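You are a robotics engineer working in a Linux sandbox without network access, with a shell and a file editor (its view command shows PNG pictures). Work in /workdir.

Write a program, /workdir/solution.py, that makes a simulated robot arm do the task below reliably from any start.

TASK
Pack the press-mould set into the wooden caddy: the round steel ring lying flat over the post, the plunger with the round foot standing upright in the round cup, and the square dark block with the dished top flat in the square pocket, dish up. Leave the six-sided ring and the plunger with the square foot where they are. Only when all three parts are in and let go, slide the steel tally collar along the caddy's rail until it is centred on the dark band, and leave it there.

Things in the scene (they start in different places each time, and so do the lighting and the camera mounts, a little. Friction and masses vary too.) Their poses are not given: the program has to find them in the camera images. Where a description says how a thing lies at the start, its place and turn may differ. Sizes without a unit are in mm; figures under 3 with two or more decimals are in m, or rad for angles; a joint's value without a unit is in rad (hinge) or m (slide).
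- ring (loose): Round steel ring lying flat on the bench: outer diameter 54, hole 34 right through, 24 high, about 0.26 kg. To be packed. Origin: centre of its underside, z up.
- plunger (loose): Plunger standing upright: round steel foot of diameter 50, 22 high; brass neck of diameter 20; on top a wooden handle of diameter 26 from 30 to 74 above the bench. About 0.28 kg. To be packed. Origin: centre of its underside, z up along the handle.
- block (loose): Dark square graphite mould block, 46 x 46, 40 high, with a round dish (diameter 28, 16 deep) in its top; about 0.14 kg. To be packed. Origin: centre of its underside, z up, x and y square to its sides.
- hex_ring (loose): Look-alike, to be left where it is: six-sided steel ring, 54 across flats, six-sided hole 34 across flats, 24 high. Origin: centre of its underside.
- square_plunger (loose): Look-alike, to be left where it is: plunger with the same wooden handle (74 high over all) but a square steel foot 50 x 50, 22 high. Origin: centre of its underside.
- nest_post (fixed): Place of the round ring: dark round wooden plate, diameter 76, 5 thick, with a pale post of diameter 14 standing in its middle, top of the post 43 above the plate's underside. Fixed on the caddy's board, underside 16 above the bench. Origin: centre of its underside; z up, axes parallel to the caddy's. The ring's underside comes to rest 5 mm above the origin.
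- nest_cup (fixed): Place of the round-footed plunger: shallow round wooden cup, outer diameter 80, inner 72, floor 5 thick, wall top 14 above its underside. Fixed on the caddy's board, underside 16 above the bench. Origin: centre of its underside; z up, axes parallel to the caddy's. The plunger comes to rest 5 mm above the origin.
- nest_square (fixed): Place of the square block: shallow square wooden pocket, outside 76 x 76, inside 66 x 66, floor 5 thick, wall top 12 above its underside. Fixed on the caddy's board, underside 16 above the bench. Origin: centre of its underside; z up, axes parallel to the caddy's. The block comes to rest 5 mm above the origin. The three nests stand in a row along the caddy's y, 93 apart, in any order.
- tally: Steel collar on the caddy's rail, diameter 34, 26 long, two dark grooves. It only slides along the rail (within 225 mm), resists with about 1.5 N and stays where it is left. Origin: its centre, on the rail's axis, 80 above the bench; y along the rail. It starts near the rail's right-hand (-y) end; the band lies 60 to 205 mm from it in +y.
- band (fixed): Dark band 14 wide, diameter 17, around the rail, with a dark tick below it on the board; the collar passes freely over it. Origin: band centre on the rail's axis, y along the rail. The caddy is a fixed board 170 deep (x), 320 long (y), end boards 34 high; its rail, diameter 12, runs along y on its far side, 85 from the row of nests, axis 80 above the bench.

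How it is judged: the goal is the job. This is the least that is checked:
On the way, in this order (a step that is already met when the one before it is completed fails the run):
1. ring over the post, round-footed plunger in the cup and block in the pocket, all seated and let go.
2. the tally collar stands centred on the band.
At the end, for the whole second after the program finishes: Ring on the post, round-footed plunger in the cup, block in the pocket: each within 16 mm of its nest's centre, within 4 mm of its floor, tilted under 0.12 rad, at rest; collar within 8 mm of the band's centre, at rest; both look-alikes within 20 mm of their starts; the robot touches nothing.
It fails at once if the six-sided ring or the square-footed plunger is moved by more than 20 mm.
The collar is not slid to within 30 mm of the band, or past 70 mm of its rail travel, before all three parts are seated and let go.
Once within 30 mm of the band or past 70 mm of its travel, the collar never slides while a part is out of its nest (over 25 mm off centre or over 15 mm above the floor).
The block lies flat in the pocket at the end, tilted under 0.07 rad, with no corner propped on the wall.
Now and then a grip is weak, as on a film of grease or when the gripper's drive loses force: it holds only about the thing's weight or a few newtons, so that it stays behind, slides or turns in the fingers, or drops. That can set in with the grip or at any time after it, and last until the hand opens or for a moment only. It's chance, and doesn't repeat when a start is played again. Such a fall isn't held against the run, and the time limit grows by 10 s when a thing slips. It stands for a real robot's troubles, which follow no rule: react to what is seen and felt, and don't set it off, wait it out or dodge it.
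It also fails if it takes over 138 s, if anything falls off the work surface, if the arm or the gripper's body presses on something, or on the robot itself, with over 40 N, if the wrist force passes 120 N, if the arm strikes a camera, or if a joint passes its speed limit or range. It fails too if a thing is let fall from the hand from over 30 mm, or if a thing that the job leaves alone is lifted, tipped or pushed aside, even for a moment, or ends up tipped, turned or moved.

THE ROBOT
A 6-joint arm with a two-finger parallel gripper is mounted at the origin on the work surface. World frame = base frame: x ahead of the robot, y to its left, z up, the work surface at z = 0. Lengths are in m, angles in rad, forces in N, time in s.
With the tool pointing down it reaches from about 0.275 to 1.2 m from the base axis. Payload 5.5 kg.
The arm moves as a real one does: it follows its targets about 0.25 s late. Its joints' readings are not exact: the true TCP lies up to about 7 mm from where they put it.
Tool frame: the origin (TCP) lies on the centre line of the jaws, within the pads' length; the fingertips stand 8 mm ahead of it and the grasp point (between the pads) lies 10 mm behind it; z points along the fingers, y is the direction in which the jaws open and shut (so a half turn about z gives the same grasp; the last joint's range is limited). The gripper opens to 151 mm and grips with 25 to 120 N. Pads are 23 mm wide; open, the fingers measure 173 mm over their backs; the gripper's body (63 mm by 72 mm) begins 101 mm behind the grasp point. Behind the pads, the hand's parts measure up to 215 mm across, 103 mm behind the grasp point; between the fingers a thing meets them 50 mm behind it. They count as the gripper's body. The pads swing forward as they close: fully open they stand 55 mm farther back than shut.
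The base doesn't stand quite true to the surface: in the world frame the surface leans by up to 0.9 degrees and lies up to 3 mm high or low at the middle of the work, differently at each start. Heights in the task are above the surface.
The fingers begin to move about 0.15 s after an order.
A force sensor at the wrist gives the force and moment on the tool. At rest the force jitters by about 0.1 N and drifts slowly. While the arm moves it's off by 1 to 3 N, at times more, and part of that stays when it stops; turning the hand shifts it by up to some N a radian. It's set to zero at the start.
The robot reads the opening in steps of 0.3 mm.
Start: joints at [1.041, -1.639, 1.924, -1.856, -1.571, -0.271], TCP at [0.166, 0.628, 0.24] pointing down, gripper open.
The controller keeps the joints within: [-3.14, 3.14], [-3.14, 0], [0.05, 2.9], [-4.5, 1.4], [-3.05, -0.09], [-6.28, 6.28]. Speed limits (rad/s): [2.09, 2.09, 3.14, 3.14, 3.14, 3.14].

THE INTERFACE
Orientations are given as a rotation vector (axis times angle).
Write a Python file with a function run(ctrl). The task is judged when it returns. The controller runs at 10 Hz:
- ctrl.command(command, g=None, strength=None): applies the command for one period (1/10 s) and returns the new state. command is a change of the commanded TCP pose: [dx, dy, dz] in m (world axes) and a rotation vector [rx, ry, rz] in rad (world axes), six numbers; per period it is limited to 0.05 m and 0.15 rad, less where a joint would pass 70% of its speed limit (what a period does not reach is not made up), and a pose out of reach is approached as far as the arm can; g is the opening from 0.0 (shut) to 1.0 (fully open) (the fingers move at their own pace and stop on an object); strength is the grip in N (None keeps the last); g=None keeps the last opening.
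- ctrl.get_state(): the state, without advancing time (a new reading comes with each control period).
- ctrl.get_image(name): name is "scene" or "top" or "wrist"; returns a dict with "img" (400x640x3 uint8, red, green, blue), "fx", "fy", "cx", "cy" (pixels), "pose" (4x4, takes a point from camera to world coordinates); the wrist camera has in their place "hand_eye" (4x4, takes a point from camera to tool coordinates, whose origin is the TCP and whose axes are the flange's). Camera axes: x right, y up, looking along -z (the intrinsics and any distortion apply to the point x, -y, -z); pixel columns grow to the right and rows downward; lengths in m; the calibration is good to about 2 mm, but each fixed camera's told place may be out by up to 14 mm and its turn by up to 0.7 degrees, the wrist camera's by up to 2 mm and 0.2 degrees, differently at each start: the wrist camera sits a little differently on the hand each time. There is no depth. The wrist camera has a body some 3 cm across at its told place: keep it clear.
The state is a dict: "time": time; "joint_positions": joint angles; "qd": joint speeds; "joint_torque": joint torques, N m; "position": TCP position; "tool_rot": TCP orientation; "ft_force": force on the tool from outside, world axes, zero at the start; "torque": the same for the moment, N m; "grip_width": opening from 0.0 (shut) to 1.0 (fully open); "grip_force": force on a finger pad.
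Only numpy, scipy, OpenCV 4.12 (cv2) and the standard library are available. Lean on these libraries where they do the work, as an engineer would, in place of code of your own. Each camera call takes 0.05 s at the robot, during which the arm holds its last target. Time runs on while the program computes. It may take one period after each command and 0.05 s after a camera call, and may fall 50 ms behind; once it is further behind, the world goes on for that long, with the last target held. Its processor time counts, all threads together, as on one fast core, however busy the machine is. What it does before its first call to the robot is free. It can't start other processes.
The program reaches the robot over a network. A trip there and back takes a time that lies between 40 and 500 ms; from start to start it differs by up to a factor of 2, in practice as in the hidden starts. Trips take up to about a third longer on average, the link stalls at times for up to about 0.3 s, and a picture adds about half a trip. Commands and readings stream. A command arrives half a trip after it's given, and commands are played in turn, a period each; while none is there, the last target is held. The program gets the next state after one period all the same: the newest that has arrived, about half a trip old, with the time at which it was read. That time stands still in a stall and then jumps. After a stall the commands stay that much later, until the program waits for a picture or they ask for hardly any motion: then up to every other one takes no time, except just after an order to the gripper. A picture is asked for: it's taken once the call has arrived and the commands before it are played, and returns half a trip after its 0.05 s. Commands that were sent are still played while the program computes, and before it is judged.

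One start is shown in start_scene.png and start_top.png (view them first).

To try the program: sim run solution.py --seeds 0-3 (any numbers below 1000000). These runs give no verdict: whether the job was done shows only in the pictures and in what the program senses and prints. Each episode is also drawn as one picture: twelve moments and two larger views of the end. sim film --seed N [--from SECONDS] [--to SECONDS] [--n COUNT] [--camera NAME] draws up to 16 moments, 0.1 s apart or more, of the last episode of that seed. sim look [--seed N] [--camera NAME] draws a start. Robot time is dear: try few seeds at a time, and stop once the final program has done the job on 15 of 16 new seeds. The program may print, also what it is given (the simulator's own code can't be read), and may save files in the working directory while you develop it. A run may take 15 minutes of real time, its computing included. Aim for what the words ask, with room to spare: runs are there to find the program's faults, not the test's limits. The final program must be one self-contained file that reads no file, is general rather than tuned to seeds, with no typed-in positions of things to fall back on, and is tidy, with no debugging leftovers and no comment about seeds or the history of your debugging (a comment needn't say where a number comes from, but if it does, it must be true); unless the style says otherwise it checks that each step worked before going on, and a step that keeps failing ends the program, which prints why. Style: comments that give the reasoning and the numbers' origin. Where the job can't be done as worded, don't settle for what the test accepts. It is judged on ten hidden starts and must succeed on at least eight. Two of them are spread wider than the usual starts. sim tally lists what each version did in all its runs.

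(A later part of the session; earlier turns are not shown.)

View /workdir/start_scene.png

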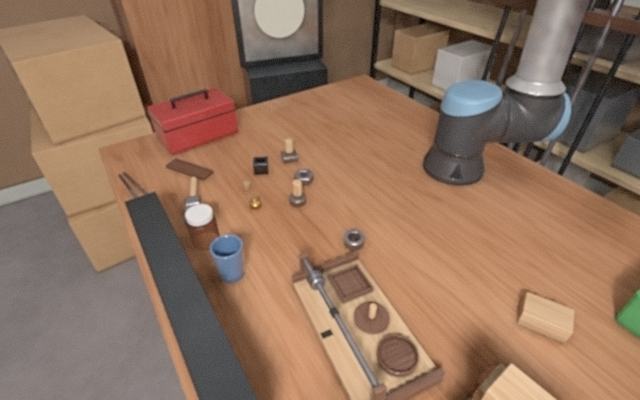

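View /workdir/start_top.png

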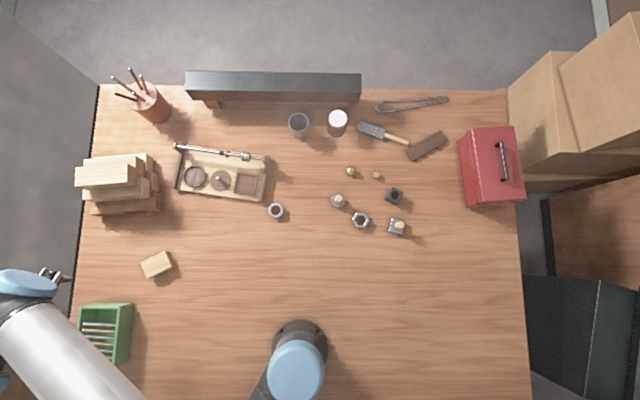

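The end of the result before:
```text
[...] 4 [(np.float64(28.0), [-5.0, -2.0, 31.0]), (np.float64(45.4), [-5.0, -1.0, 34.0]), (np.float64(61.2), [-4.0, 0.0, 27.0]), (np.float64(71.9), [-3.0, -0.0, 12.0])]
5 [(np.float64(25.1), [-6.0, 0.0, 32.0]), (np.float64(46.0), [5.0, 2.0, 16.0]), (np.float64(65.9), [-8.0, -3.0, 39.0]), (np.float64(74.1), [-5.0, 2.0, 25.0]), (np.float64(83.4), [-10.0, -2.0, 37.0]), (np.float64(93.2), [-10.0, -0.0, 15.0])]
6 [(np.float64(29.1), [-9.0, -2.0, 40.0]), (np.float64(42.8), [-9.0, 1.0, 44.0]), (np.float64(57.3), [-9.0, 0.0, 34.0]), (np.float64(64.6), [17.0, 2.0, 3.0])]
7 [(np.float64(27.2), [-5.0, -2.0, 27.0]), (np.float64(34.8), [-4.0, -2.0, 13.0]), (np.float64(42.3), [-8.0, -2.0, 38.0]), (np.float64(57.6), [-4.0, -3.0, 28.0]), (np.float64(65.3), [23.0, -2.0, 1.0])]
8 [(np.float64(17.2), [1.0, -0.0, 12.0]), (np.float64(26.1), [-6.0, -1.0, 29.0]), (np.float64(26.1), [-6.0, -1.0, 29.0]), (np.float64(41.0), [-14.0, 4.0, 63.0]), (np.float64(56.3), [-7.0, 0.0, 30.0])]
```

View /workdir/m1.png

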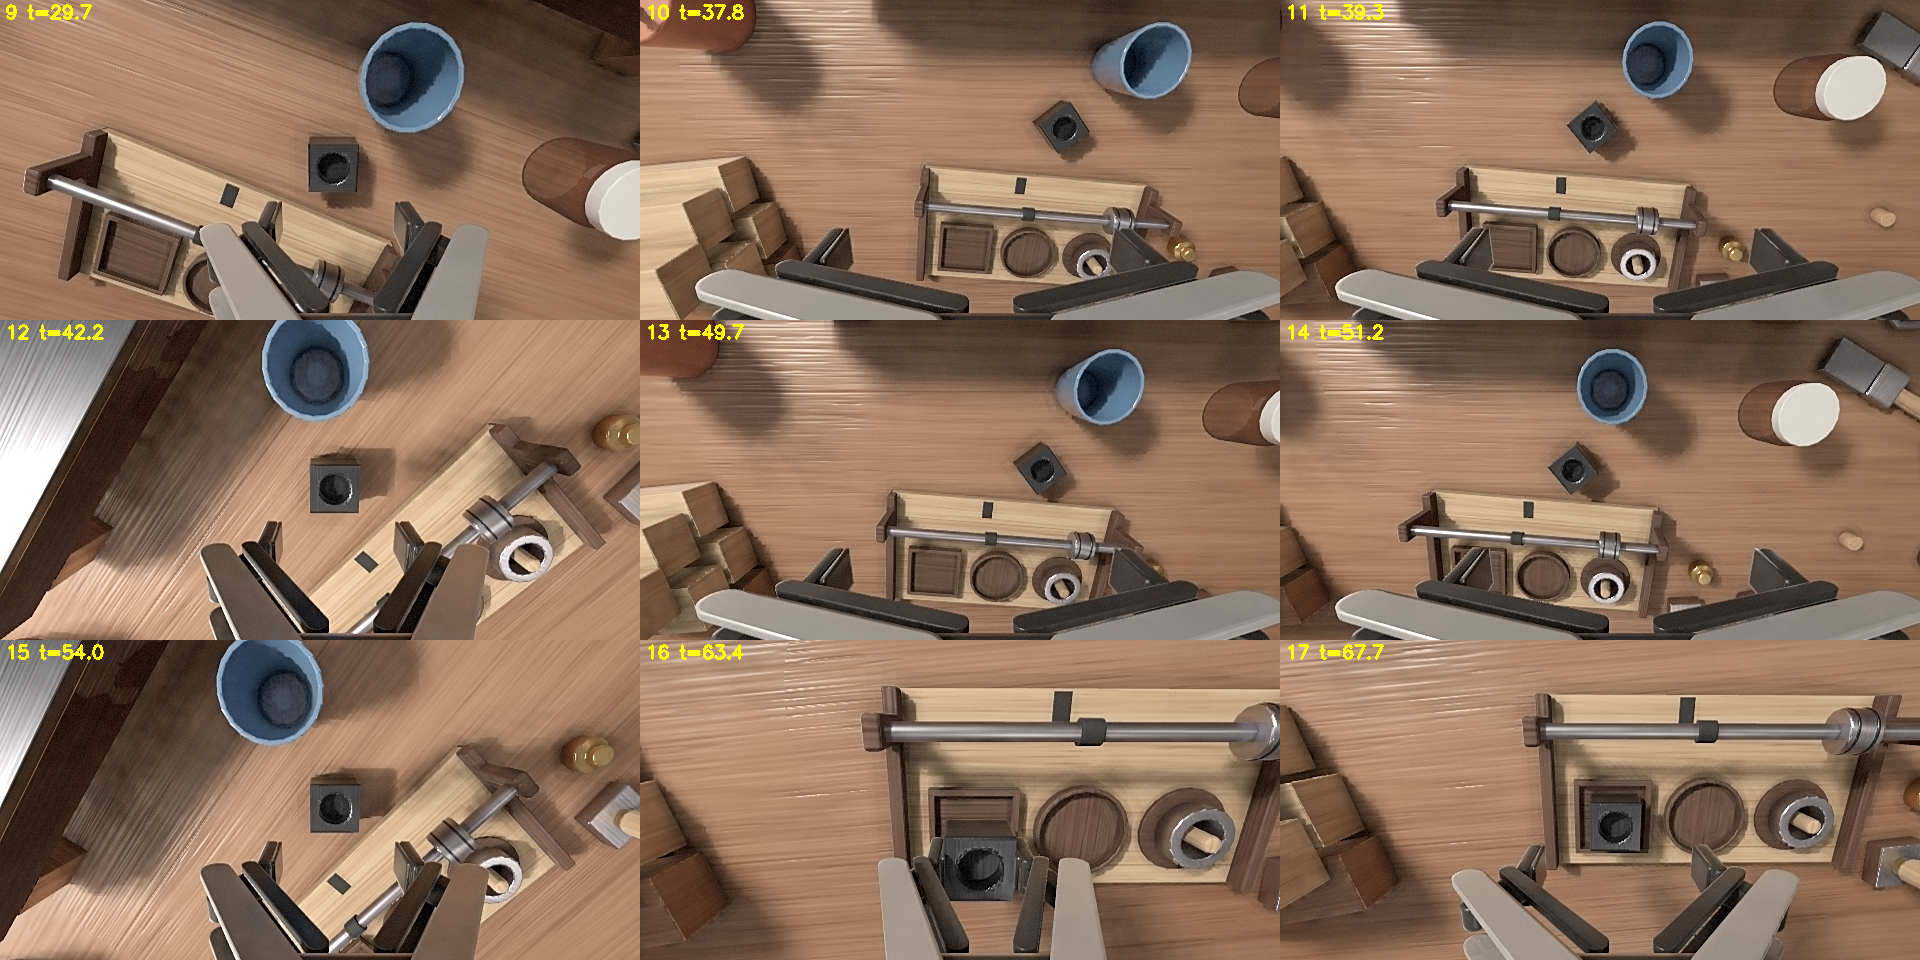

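```bash
cd /workdir; cat > dev/t4.py <<'E'
import sys; sys.path.insert(0,'dev')
from map import *
rows=[]
for k,i in [(4,2),(4,5),(4,0),(5,5),(5,1),(0,5),(6,0),(7,4)]:
    V,sh,_=views(k); v=V[i]
    ch=[]
    for n in ('grey','pale','light'):
        im=v.channels[n]; bg=cv2.resize(ndimage.median_filter(np.nan_to_num(im[4::8,4::8]),13,mode='mirror'),im.shape[::-1])
        ch.append(np.nan_to_num(im-bg))
    f=lambda x: cv2.applyColorMap(np.clip((x+.6)/1.2*255,0,255).astype(np.uint8),cv2.COLORMAP_JET)
    rows.append(cv2.resize(np.hstack([sh[i][1]['img'][:,:,::-1],f(ch[0]),f(ch[1]),f(ch[2])])[:290],None,fx=.8,fy=.8,interpolation=cv2.INTER_AREA))
cv2.imwrite('m1.png',np.vstack(rows))
E
python3 dev/t4.py
```

View /workdir/m1.png

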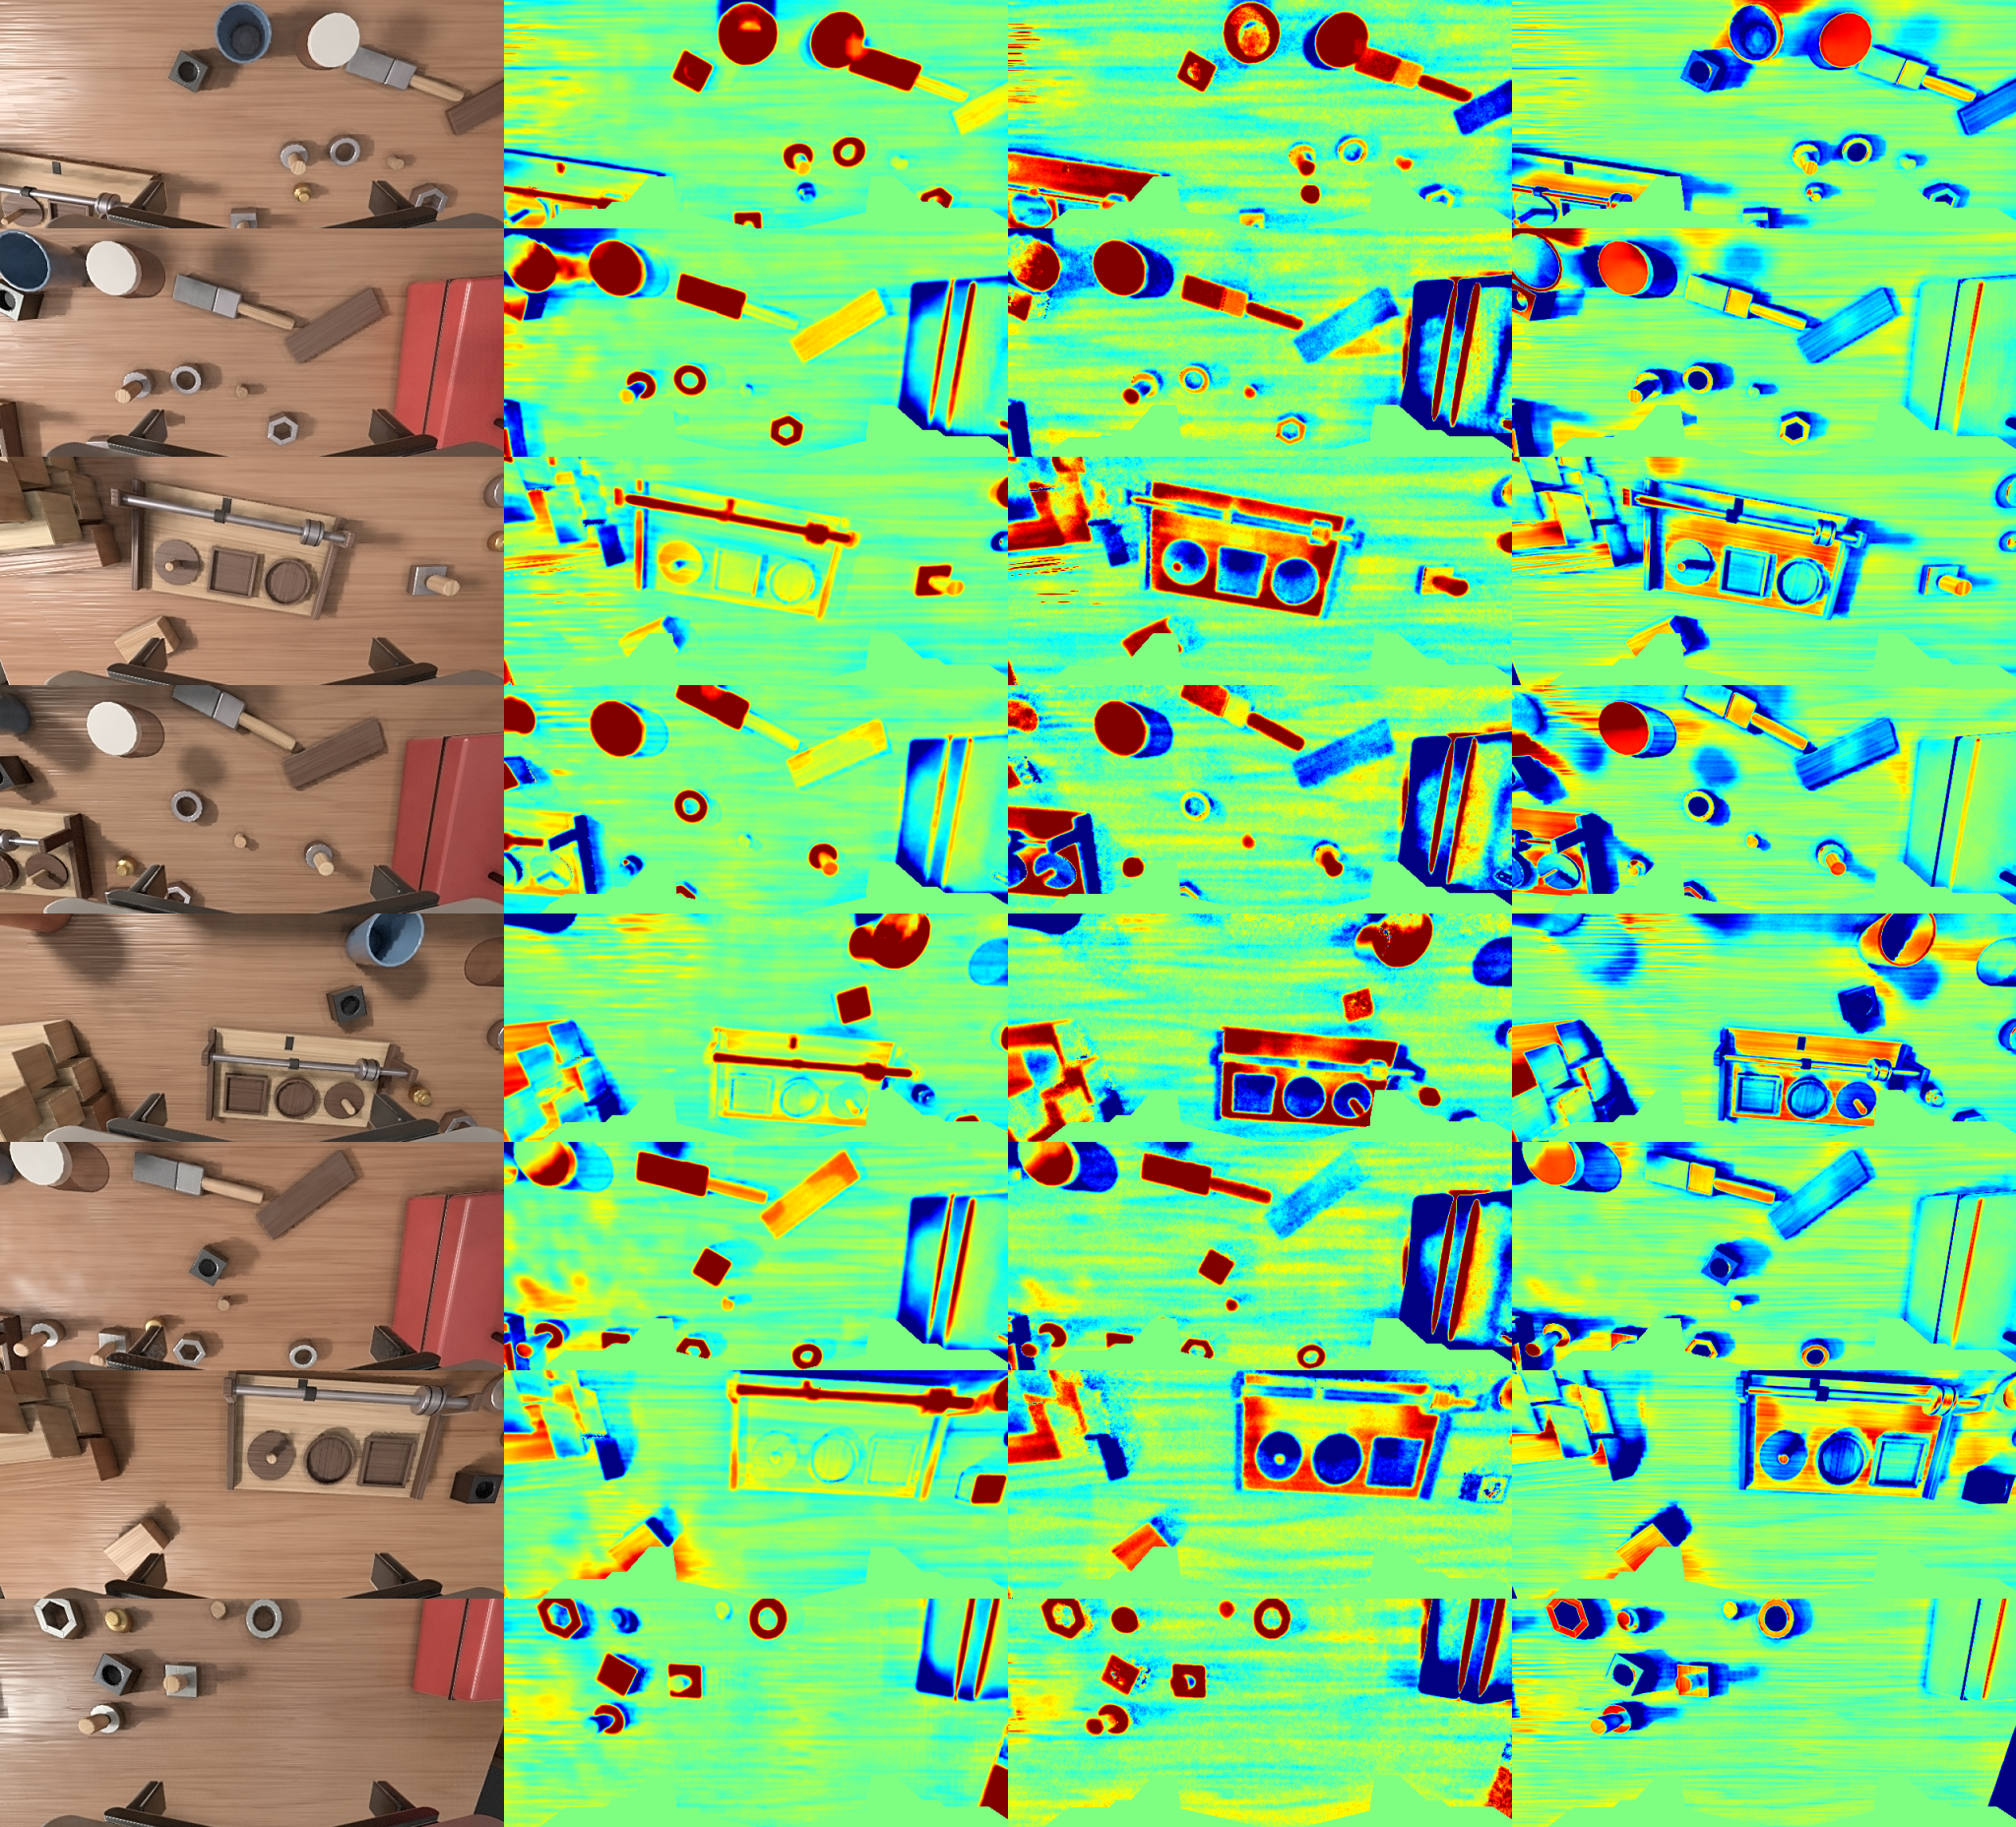

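```bash
cd /workdir; python3 - <<'E'
s=open('solution.py').read()
def cut(a,b,new):
    global s
    i=s.index(a); j=s.index(b,i) if b else len(s)
    s=s[:i]+new+s[j:]
cut('        # Glare shifts','        blank = np.zeros','''        # Pictures: the bench's grain stays within 0.2 in both colours. Dark wood is
        # told from a shadow by being greyer and less pale than the bench.
        thing = (grey > 0.45) | (pale > 0.27) | (pale < -0.35) | ((light < -0.2) & (grey - pale > 0.28))
        # Drop specks, then grow by 2 px, about the disagreement between views.
        thing = cv2.dilate(cv2.erode(thing.astype(np.float32), np.ones((3, 3))), np.ones((7, 7)))
''')
cut('def find_parts(','def find_caddy(','''def grey_patches(views, plane):
    """Grey patches of about a part's size, as (place on the bench, views that show it).

    Only those seen at least twice count, since it takes two views to tell height.
    """
    grid = Grid(3 * MM)
    grey = mosaic(views, "grey", grid, plane + UP * 30 * MM)
    radius = np.hypot(*np.mgrid[-14:15, -14:15]) * grid.cell
    # Every part's top is grey 14 to 25 mm from its centre and has ended by 33 mm.
    inside = (radius > 14 * MM) & (radius < 25 * MM)
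    outside = (radius > 33 * MM) & (radius < 42 * MM)
    response = cv2.filter2D(grey, -1, inside / inside.sum() - outside / outside.sum())
    peaks = np.argwhere((response == ndimage.maximum_filter(response, 17)) & (response > 0.2))
    for peak in sorted(peaks, key=lambda p: -response[tuple(p)])[:14]:
        place = np.append(grid.place(peak), plane @ np.append(grid.place(peak), 1))
        around = rim("grey", 0, 32 * MM, 30 * MM, count=12).points[None] + place
        clear = [v for v in views if np.isfinite(v.sample("grey", around)).mean() > 0.7]
        if len(clear) >= 2:
            yield place, sorted(clear, key=lambda v: np.linalg.norm(v.eye - place))[:3]


def find_parts(views, level):
    """Name each grey patch after the shape that fits it best; returns {name: pose}."""
    found = {}
    for place, near in grey_patches(views, UP * level):
        fits = {name: fit_part(name, place, near) for name in SHAPES}
        name = max(fits, key=lambda n: fits[n].score)
        # Task: the bench leans by 16 mm a metre at most, so a standing part is near its level.
        standing = abs(fits[name].pose[2, 3] - level) < 20 * MM
        if standing and fits[name].score > (found[name].score if name in found else GOOD_FIT):
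            found[name] = fits[name]
    return {name: part.pose for name, part in found.items()}


def find_fallen(name, views, plane, others):
    """The best Fit of a part that may stand on the caddy or lean on an edge.

    `others` are the poses of the other parts, which must not be taken for it.
    """
    shape, best = SHAPES[name], Fit(np.eye(4), 0.0)
    top = upright(UP * shape.top)
    for place, near in grey_patches(views, plane + UP * BOARD_TOP / 2):
        if any(np.linalg.norm(place[:2] - pose[:2, 3]) < 30 * MM for pose in others):
            continue
        fits = [fit_part(name, place, near)]
        for angle in np.radians(np.arange(0, 360, 60)):
            lean = Rotation.from_rotvec([0.3 * np.cos(angle), 0.3 * np.sin(angle), 0])
            start = fits[0].pose @ top @ make_pose((0, 0, 0), lean) @ np.linalg.inv(top)
            leaning = fit(part_outline(shape), start, near, TUMBLE, (8 * MM, 5 * MM, 3 * MM, 3 * MM))
            # More freedom always fits a little better, so a lean has to earn its place.
            if 0.1 < tilt_of(leaning.pose) < 0.7:
                fits.append(leaning._replace(score=leaning.score - 0.04))
        low_enough = [f for f in fits if -20 * MM < f.pose[2, 3] - place[2] < POST_TOP]
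        best = max([best, *low_enough], key=lambda f: f.score)
    return best


''')
s=s.replace('def fit_part(name, position, views, free):','def fit_part(name, position, views):')
s=s.replace('''    """Fit a part of unknown turn, starting from an upright guess of its place."""''','''    """Fit an upright part of unknown turn: first its place, as if it were round."""''')
s=s.replace('''[k for k in free if k < 3], (12''','''[0, 1, 2], (12''').replace('pose, views, free, (5 * MM','pose, views, STAND, (5 * MM')
s=s.replace('''SLIDE, STAND, TUMBLE = [0, 1, 5], [0, 1, 2, 5], [0, 1, 2, 3, 4, 5]
''','''SLIDE, STAND, TUMBLE = [0, 1, 5], [0, 1, 2, 5], [0, 1, 2, 3, 4, 5]
GOOD_FIT = 0.55             # pictures: the right shape scores 0.65 to 0.9, clutter up to 0.5
''')
cut('        heights = np.zeros(self.grid.shape)\n        for z','    def heights(','''        # What no view shows at all is not trusted to be bare.
        unseen = np.isnan([view.flatten("grey", self.grid, self.plane) for view in views]).all(axis=0)
        heights = unseen * 30 * MM
        for z in np.arange(8, 161, 8) * MM:
            layers = np.array([v.flatten("thing", self.grid, self.plane + UP * z) for v in views])
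            # A single view cannot tell height, so it only vouches for low things.
            votes = np.sum(layers > 0.5, axis=0) >= (2 if z > 40 * MM else 1)
            solid = (votes & ~np.any(layers <= 0.5, axis=0)).astype(np.uint8)
            # High up, thin specks are chance crossings of sight lines to different things.
            size = 5 if z > 60 * MM else 3
            heights[cv2.morphologyEx(solid, cv2.MORPH_OPEN, np.ones((size, size))) > 0] = z
        return heights

''')
s=s.replace('''        way = np.vstack([start[:2], xy.reshape(-1, 2)[nodes[1:-1]], goal[:2]])
''','''        way = np.vstack([start[:2], xy.reshape(-1, 2)[nodes[1:-1]], goal[:2]])
        if len(way) < 8:
            return np.linspace(start[:2], goal[:2], 12)
''')
cut('class Hold(',None,'''class Hold(NamedTuple):
    width: float            # between the pads
    tips: float             # height of the fingertips above the part's underside
    overlap: float          # how far the part can slide down before it is out
    spare: float = 18 * MM  # opening beyond the width: 9 mm a side, for errors of about 3

    @property
    def tcp(self):
        """Height of the TCP above the part's underside."""
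        return self.tips + tip_reach(self.width)


# The tips stay above the nests' walls and, by more than the height error, above
# the bench. The plunger is too tall to be held by its foot. It is packed last,
# because its handle would stand in the way of the hand.
HOLDS = {"ring": Hold(54 * MM, 7 * MM, 17 * MM),
         "block": Hold(46 * MM, 15 * MM, 25 * MM),
         "plunger": Hold(26 * MM, 48 * MM, 26 * MM)}
COLLAR_HOLD = Hold(2 * COLLAR_RADIUS, 5 * MM, 29 * MM)
GRIP_FORCE = 30             # N: carries 0.28 kg several times over, yet lets a jammed part slide
ATTEMPTS = 5

# TCP places for looking, spread over the bench ahead of the robot. From the start's
# height a picture covers 0.35 m in x and 0.9 m in y, so the first round sees the
# middle at least twice. The second, round the rim, is only flown if something is missing.
SURVEY_HEIGHT = 0.24
SURVEY = [(0.44, 0.24), (0.66, 0.20), (0.66, -0.10), (0.44, -0.08), (0.44, -0.37), (0.66, -0.37)]
OUTER_SURVEY = [(0.72, -0.50), (0.52, -0.55), (0.34, -0.45), (0.35, -0.15), (0.54, 0.05), (0.54, 0.38)]
CAMERA_AHEAD = 92 * MM      # of the TCP, along the tool's x (from hand_eye)


class Job:
    def __init__(self, ctrl):
        self.arm = Arm(ctrl)
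        self.parts = {}                 # name: pose where last seen
        self.caddy = self.order = self.bench = None

    def say(self, text):
        print(f"{self.arm.state['time']:6.1f} s  {text}")

    def obstacles(self, moving=None):
        return self.bench.heights({n: pose for n, pose in self.parts.items() if n != moving})

    def fly(self, position, rotation):
        """Move the empty hand: up over everything within its span, across, then down."""
        arm = self.arm
        tops = self.bench.tops(self.obstacles())
        way = np.linspace(arm.position[:2], position[:2], 20)
        near = np.min(np.linalg.norm(tops[:, None, :2] - way, axis=2), axis=1) < 0.11
        height = max(np.max(tops[near, 2], initial=0) + 30 * MM, position[2])
        if arm.position[2] < height - 5 * MM:
            arm.move([*arm.position[:2], height])
        arm.move([*position[:2], height], rotation)
        if height > position[2]:
            arm.move(position)

    # -- looking

    def sweep(self, places):
        self.arm.set_jaws(FULL_OPENING)     # wide open, the fingers hide least
        views = []
        for place in places:
            self.arm.move([*place, SURVEY_HEIGHT], DOWN)
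            views.append(self.arm.look())
        return views

    def survey(self):
        views = []
        for places in (SURVEY, OUTER_SURVEY):
            views += self.sweep(places)
            caddy, self.order = find_caddy(views)
            self.parts = find_parts(views, caddy.pose[2, 3])
            missing = [name for name in HOLDS if name not in self.parts]
            if caddy.score < 0.4:           # pictures: it scores 0.6 to 0.8
                missing = ["caddy"]
            if not missing:
                break
        else:
            raise Failure(f"not found: {', '.join(missing)}")
        # The bench is the plane through all origins. Two more rows hold it level
        # in a direction in which the things happen not to be spread out.
        origins = np.array([pose[:3, 3] for pose in (caddy.pose, *self.parts.values())])
        rows = np.vstack([np.column_stack([origins[:, :2], np.ones(len(origins))]), 0.12 * np.eye(3)[:2]])
        plane = np.linalg.lstsq(rows, np.append(origins[:, 2], [0, 0]), rcond=None)[0]
        lean = Rotation.from_rotvec([plane[1], -plane[0], 0])
        self.caddy = make_pose(caddy.pose[:3, 3], lean * Rotation.from_matrix(caddy.pose[:3, :3]))
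        self.bench = Bench(views, plane, self.caddy, self.order, self.parts)
        self.say(f"found {', '.join(self.parts)}; nests from the right: {', '.join(self.order)}")

    def seat(self, name):
        """The pose of a part that sits in the middle of its nest."""
        return self.caddy @ upright((0, (self.order.index(name) - 1) * NEST_PITCH, NEST_FLOOR))

    def in_nest(self, name):
        """Whether a part, as last seen, is down in its nest."""
        shape = SHAPES[name]
        local = np.linalg.inv(self.seat(name)) @ self.parts[name]
        if shape.sides:
            off = np.abs(part_corners(shape, local)[:, :2]).max() - shape.radius
        else:
            off = np.linalg.norm(local[:2, 3])
        # Task: each nest leaves 10 or 11 mm of play, so nothing within that rests on a wall.
        seated = off < 9 * MM and abs(local[2, 3]) < 6 * MM and tilt_of(local) < 0.07
        self.say(f"{name} is {'' if seated else 'not '}seated, {off / MM:.1f} mm off centre")
        return seated

    def seen_seated(self, name, view):
        part = fit(part_outline(SHAPES[name]), self.seat(name), [view], SLIDE, (10 * MM, 5 * MM, 3 * MM))
        if part.score < GOOD_FIT:
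            self.say(f"{name} does not show in its nest")
            return False
        self.parts[name] = part.pose
        return self.in_nest(name)

    def find_again(self, name):
        """Find a part that went astray: near the hand first, then anywhere."""
        x, y = self.arm.position[:2]
        self.arm.move([x, y, SURVEY_HEIGHT])
        x = max(x - 0.04, 0.33)             # the camera looks ahead; task: reach begins at 0.275
        others = [pose for other, pose in self.parts.items() if other != name]
        views = []
        for places in ([(x, y + 0.08), (x, y - 0.08)], SURVEY):
            views += self.sweep(places)
            part = find_fallen(name, views, self.bench.plane, others)
            if part.score > GOOD_FIT:
                self.parts[name] = part.pose
                self.say(f"{name} found again, tilted {tilt_of(part.pose):.2f} rad")
                return
        raise Failure(f"the {name} is nowhere to be seen right side up")

    # -- packing

    def choose_grasp(self, name):
        """Returns (fingertips' pose on the part, Hold, clearance) with the most room.

        A shallower grip or a narrower opening is taken only if it gains room.
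        """
        pose, usual = self.parts[name], HOLDS[name]
        tops = self.bench.tops(self.obstacles(name))
        tops = tops[np.linalg.norm(tops[:, :2] - pose[:2, 3], axis=1) < 0.15]
        turns = np.linspace(0, 2 * np.pi, SHAPES[name].sides or 48, endpoint=False)
        options = []
        for turn, higher, narrower in product(turns, (0, 6 * MM), (0, 6 * MM)):
            hold = Hold(usual.width, usual.tips + higher, usual.overlap - higher, usual.spare - narrower)
            grasp = upright(UP * hold.tips, turn)
            # The grip is the same after half a turn, so a quarter turn to the nest is enough.
            twist = abs(wrap(yaw_of(pose @ grasp) - yaw_of(self.caddy), 2 * np.pi))
            if twist < np.pi / 2 + 0.02:
                room = hand_clearance(tops, pose @ grasp, hold.width + hold.spare)
                enough = 10 * MM if higher or narrower else 30 * MM
                merit = min(room, enough) - 1 * MM * twist - (higher + narrower) / 6
                options.append((merit, grasp, hold, room))
        return max(options, key=lambda option: option[0])[1:]

    def pick(self, name):
        """Look closely at a part and grip it; returns the Hold, or None if that failed."""
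        arm = self.arm
        grasp, hold, room = self.choose_grasp(name)
        tips = self.parts[name] @ grasp
        arm.set_jaws(hold.width + hold.spare)
        # From 125 mm up the part shows clear of the fingers, with the hand already turned.
        self.fly(transform(tips, UP * (125 * MM - hold.tips)), tool_rotation(tips))
        part = fit(part_outline(SHAPES[name]), self.parts[name], [arm.look()], SLIDE)
        if part.score < GOOD_FIT:
            self.say(f"{name} is not where it was seen")
            return None
        self.parts[name] = part.pose
        self.say(f"gripping {name}, {min(room, 0.05) / MM:.0f} mm or more clear of its neighbours")
        return hold if self.reach_and_grip(part.pose @ grasp, hold, GRIP_FORCE, room < 4 * MM) else None

    def reach_and_grip(self, tips, hold, strength, tight=False):
        """Come down along the fingers until their tips will close at `tips`, and grip."""
        arm = self.arm
        goal, back = transform(tips, UP * tip_reach(hold.width)), tips[:3, 2]
        arm.move(goal + back * (np.dot(arm.position - goal, back) - 10 * MM), tool_rotation(tips), 0.15)
        # 12 N is well above the 1 to 3 N that motion alone shows. Where a finger
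        # may well touch something, it goes slowly enough to stop in time.
        touched = arm.pushed(12)
        if not (arm.move(goal, speed=0.02 if tight else 0.08, watch=touched) and arm.settle(touched)):
            arm.halt()
            self.say("the fingers met something on the way down")
        elif arm.grip(hold.width, strength):
            return True
        else:
            self.say(f"the jaws closed to {arm.opening / MM:.0f} mm, which is not the part's width")
        arm.open_to(hold.width + hold.spare)
        return False

    def plan_carry(self, name, hold):
        """TCP points from above the held part's place to above its nest."""
        arm, seat = self.arm, self.seat(name)
        heights = self.obstacles(name)
        tops = self.bench.tops(heights)
        way = self.bench.route(heights, arm.position, seat[:3, 3])
        # Low, so that a fall is short; but high enough that a part which has slid to the
        # very tips of the fingers still clears what is below it.
        gap = hold.overlap + 10 * MM
        needed = []
        for place, yaw in zip(way, np.linspace(arm.yaw, yaw_of(seat), len(way))):
            floor = self.bench.plane @ np.append(place, 1)
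            points = transform(np.linalg.inv(upright((*place, 0), yaw)), tops)
            below = np.hypot(points[:, 0], points[:, 1]) < 45 * MM      # the block's corners, and 12 mm
            levels = [np.max(points[below, 2], initial=floor) + gap + hold.tips]
            levels += [np.max(points[side < 12 * MM, 2], initial=floor) + 12 * MM - height
                       for side, height in box_gaps(points, hold.width)]
            needed.append(max(levels) + tip_reach(hold.width))
        needed[0] = max(needed[0], arm.position[2] + gap)
        # Climb 15 mm early and sink 15 mm late, at 45 degrees, since the arm rounds corners.
        apart = np.linalg.norm(way[:, None] - way, axis=2)
        return np.column_stack([way, np.max(needed - np.maximum(apart - 15 * MM, 0), axis=1)])

    def carry(self, name, hold):
        """Take the held part to above its nest; returns whether it is still held."""
        arm, start = self.arm, self.arm.position[2]
        way = self.plan_carry(name, hold)

        def sagging():
            # Only while the part is still so low that letting go does no harm.
            return arm.state["grip_force"] < GRIP_FORCE / 2 and arm.position[2] < start + 20 * MM

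        if not arm.move(way[0], speed=0.1, watch=lambda: sagging() or arm.empty()) and sagging():
            self.say(f"the grip on the {name} is weak")
            arm.halt()
            arm.open_to(hold.width + hold.spare)
            return False
        # The pause lets the jaws shut if the part stayed behind, before they could drag it.
        held = arm.settle(arm.empty, 4 * MM)
        if held and (arm.rotation * pointing_down(arm.yaw).inv()).magnitude() > 0.1:
            held = arm.move(way[0], pointing_down(arm.yaw), watch=arm.empty)    # right a leaning part
        held = (held and arm.move(way[1:], pointing_down(yaw_of(self.caddy)), 0.2, arm.empty)
                and arm.settle(arm.empty))
        if not held:
            self.say(f"{name} slipped out of the hand")
        return held

    def set_down(self, name, hold):
        """Lower the held part until the nest takes its weight, and let go."""
        arm, seat = self.arm, self.seat(name)
        above, nominal = arm.position, seat[:3, 3] + UP * hold.tcp
        # First see only how far the part has slid; if it then lands too high, all of its place.
        for free in ([2], [0, 1, 2], [0, 1, 2]):
            expected = seat.copy()
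            expected[:3, 3] += arm.position - nominal
            part = fit(part_outline(SHAPES[name]), expected, [arm.look()], free, (14 * MM, 6 * MM, 3 * MM))
            slid = expected[:3, 3] - part.pose[:3, 3] if part.score > 0.4 else np.zeros(3)
            goal = nominal + np.clip(slid, (-10 * MM, -10 * MM, 0), (10 * MM, 10 * MM, hold.overlap))
            self.feel_down(goal, nominal[2] - 7 * MM)
            if arm.empty() or arm.position[2] - nominal[2] < hold.overlap + 2 * MM:
                arm.open_to(hold.width + 14 * MM)
                return
            self.say(f"{name} was stopped above its nest")
            arm.move(above, speed=0.1)
        raise Failure(f"the {name} does not go into its nest")

    def feel_down(self, goal, lowest):
        """Lower to just above `goal`, then creep until contact, a lost part or height `lowest`.

        Measured: contact builds 12 N per mm and the arm takes 0.3 to 0.5 s to stop,
        so creeping at 6 mm/s presses with 20 to 40 N.
        """
        arm, width = self.arm, self.arm.opening - 3 * MM

        def watch(limit):
            pushed = arm.pushed(limit)
            return lambda: pushed() or arm.opening < width

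        bumped = watch(8)
        if not arm.empty() and arm.move(goal + UP * 4 * MM, speed=0.04, watch=bumped) and arm.settle(bumped):
            landed = watch(3)
            if arm.move([*goal[:2], lowest], speed=0.006, watch=landed):
                arm.settle(landed, 0.5 * MM)
        arm.halt()
        arm.settle()

    def pack(self, name):
        arm = self.arm
        for _ in range(ATTEMPTS):
            hold = self.pick(name)
            if hold and self.carry(name, hold):
                self.set_down(name, hold)
                arm.move(arm.position + UP * 100 * MM, speed=0.2)
                if self.seen_seated(name, arm.look()):
                    return
            self.find_again(name)
            if self.in_nest(name):
                return
        raise Failure(f"the {name} was not seated in {ATTEMPTS} attempts")

    # -- the collar

    def look_at_rail(self, y, opening):
        """Look from just beyond the rail, where the band's tick and the nests show too."""
        self.arm.set_jaws(opening)
        self.fly(transform(self.caddy, (RAIL_X + 25 * MM - CAMERA_AHEAD, y, 0.15)),
                 pointing_down(yaw_of(self.caddy)))
        view = self.arm.look()
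        caddy = fit(caddy_outline(self.order), self.caddy, [view], SLIDE, (4 * MM, 3 * MM))
        if caddy.score > 0.4:
            self.caddy = caddy.pose
        return view

    def confirm_packed(self):
        """Returns a view that shows the rail, once all three parts are known to be seated."""
        for _ in range(ATTEMPTS):
            view = self.look_at_rail(0, FULL_OPENING)
            repacked = False
            for name in [name for name in HOLDS if not self.seen_seated(name, view)]:
                self.find_again(name)
                if not self.in_nest(name):
                    self.pack(name)
                    repacked = True
            if not repacked:
                return view
        raise Failure("the parts do not stay seated, so the collar is left alone")

    def slide_collar(self, start, end):
        arm, hold = self.arm, COLLAR_HOLD
        # Jaws across the rail: they then leave the collar where it is as they close.
        tips = self.caddy @ upright((RAIL_X, start, RAIL_Z - COLLAR_RADIUS + hold.tips), np.pi / 2)
        arm.set_jaws(hold.width + hold.spare)
        self.fly(tips[:3, 3] + UP * 65 * MM, tool_rotation(tips))
        # The lightest grip is plenty for 1.5 N and loads the rail least.
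        if self.reach_and_grip(tips, hold, 25):
            jammed = arm.pushed(45)         # measured: being off the rail's line costs up to 30 N
            goal = arm.position + self.caddy[:3, 1] * (end - start)
            if not (arm.move(goal, speed=0.07, watch=jammed) and arm.settle(jammed)):
                arm.halt()
            arm.open_to(hold.width + hold.spare)
        arm.move(arm.position + UP * 65 * MM, speed=0.2)

    def set_tally(self, view):
        collar = find_collar(view, self.caddy)
        band = find_band(view, self.caddy, collar)
        for _ in range(ATTEMPTS):
            self.slide_collar(collar, band)
            collar = find_collar(self.look_at_rail(band, self.arm.opening), self.caddy)
            self.say(f"collar is {(collar - band) / MM:+.1f} mm from the band")
            if abs(collar - band) < 3 * MM:     # the task allows 8
                return
        raise Failure(f"the collar was not centred in {ATTEMPTS} attempts")


def run(ctrl):
    job = Job(ctrl)
    try:
        job.survey()
        for name in HOLDS:
            job.pack(name)
        job.set_tally(job.confirm_packed())
        job.say("done")
    except Failure as failure:
        job.say(f"stopped: {failure}")
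''')
s=s.replace('''class Arm:
''','''def tool_rotation(tips):
    """The tool's orientation for a fingertip pose, whose z points up the fingers."""
    return Rotation.from_matrix(tips[:3, :3]) * DOWN


class Arm:
''')
s=s.replace('''    def step(self,''','''    @property
    def yaw(self):
        return yaw_of(self.rotation.as_matrix())

    def empty(self):
        """Whether the jaws have shut on nothing; the thinnest grip is 26 mm wide."""
        return self.opening < 10 * MM

    def step(self,''')
open('solution.py','w').write(s)
E
python3 dev/map.py 0 4 5 6 7 8
```

View /workdir/m1.png

```text
Traceback (most recent call last):
  File "/workdir/dev/map.py", line 26, in <module>
    t,room=j.choose_grasp(n)
    ^^^^^^
ValueError: too many values to unpack (expected 2)
```

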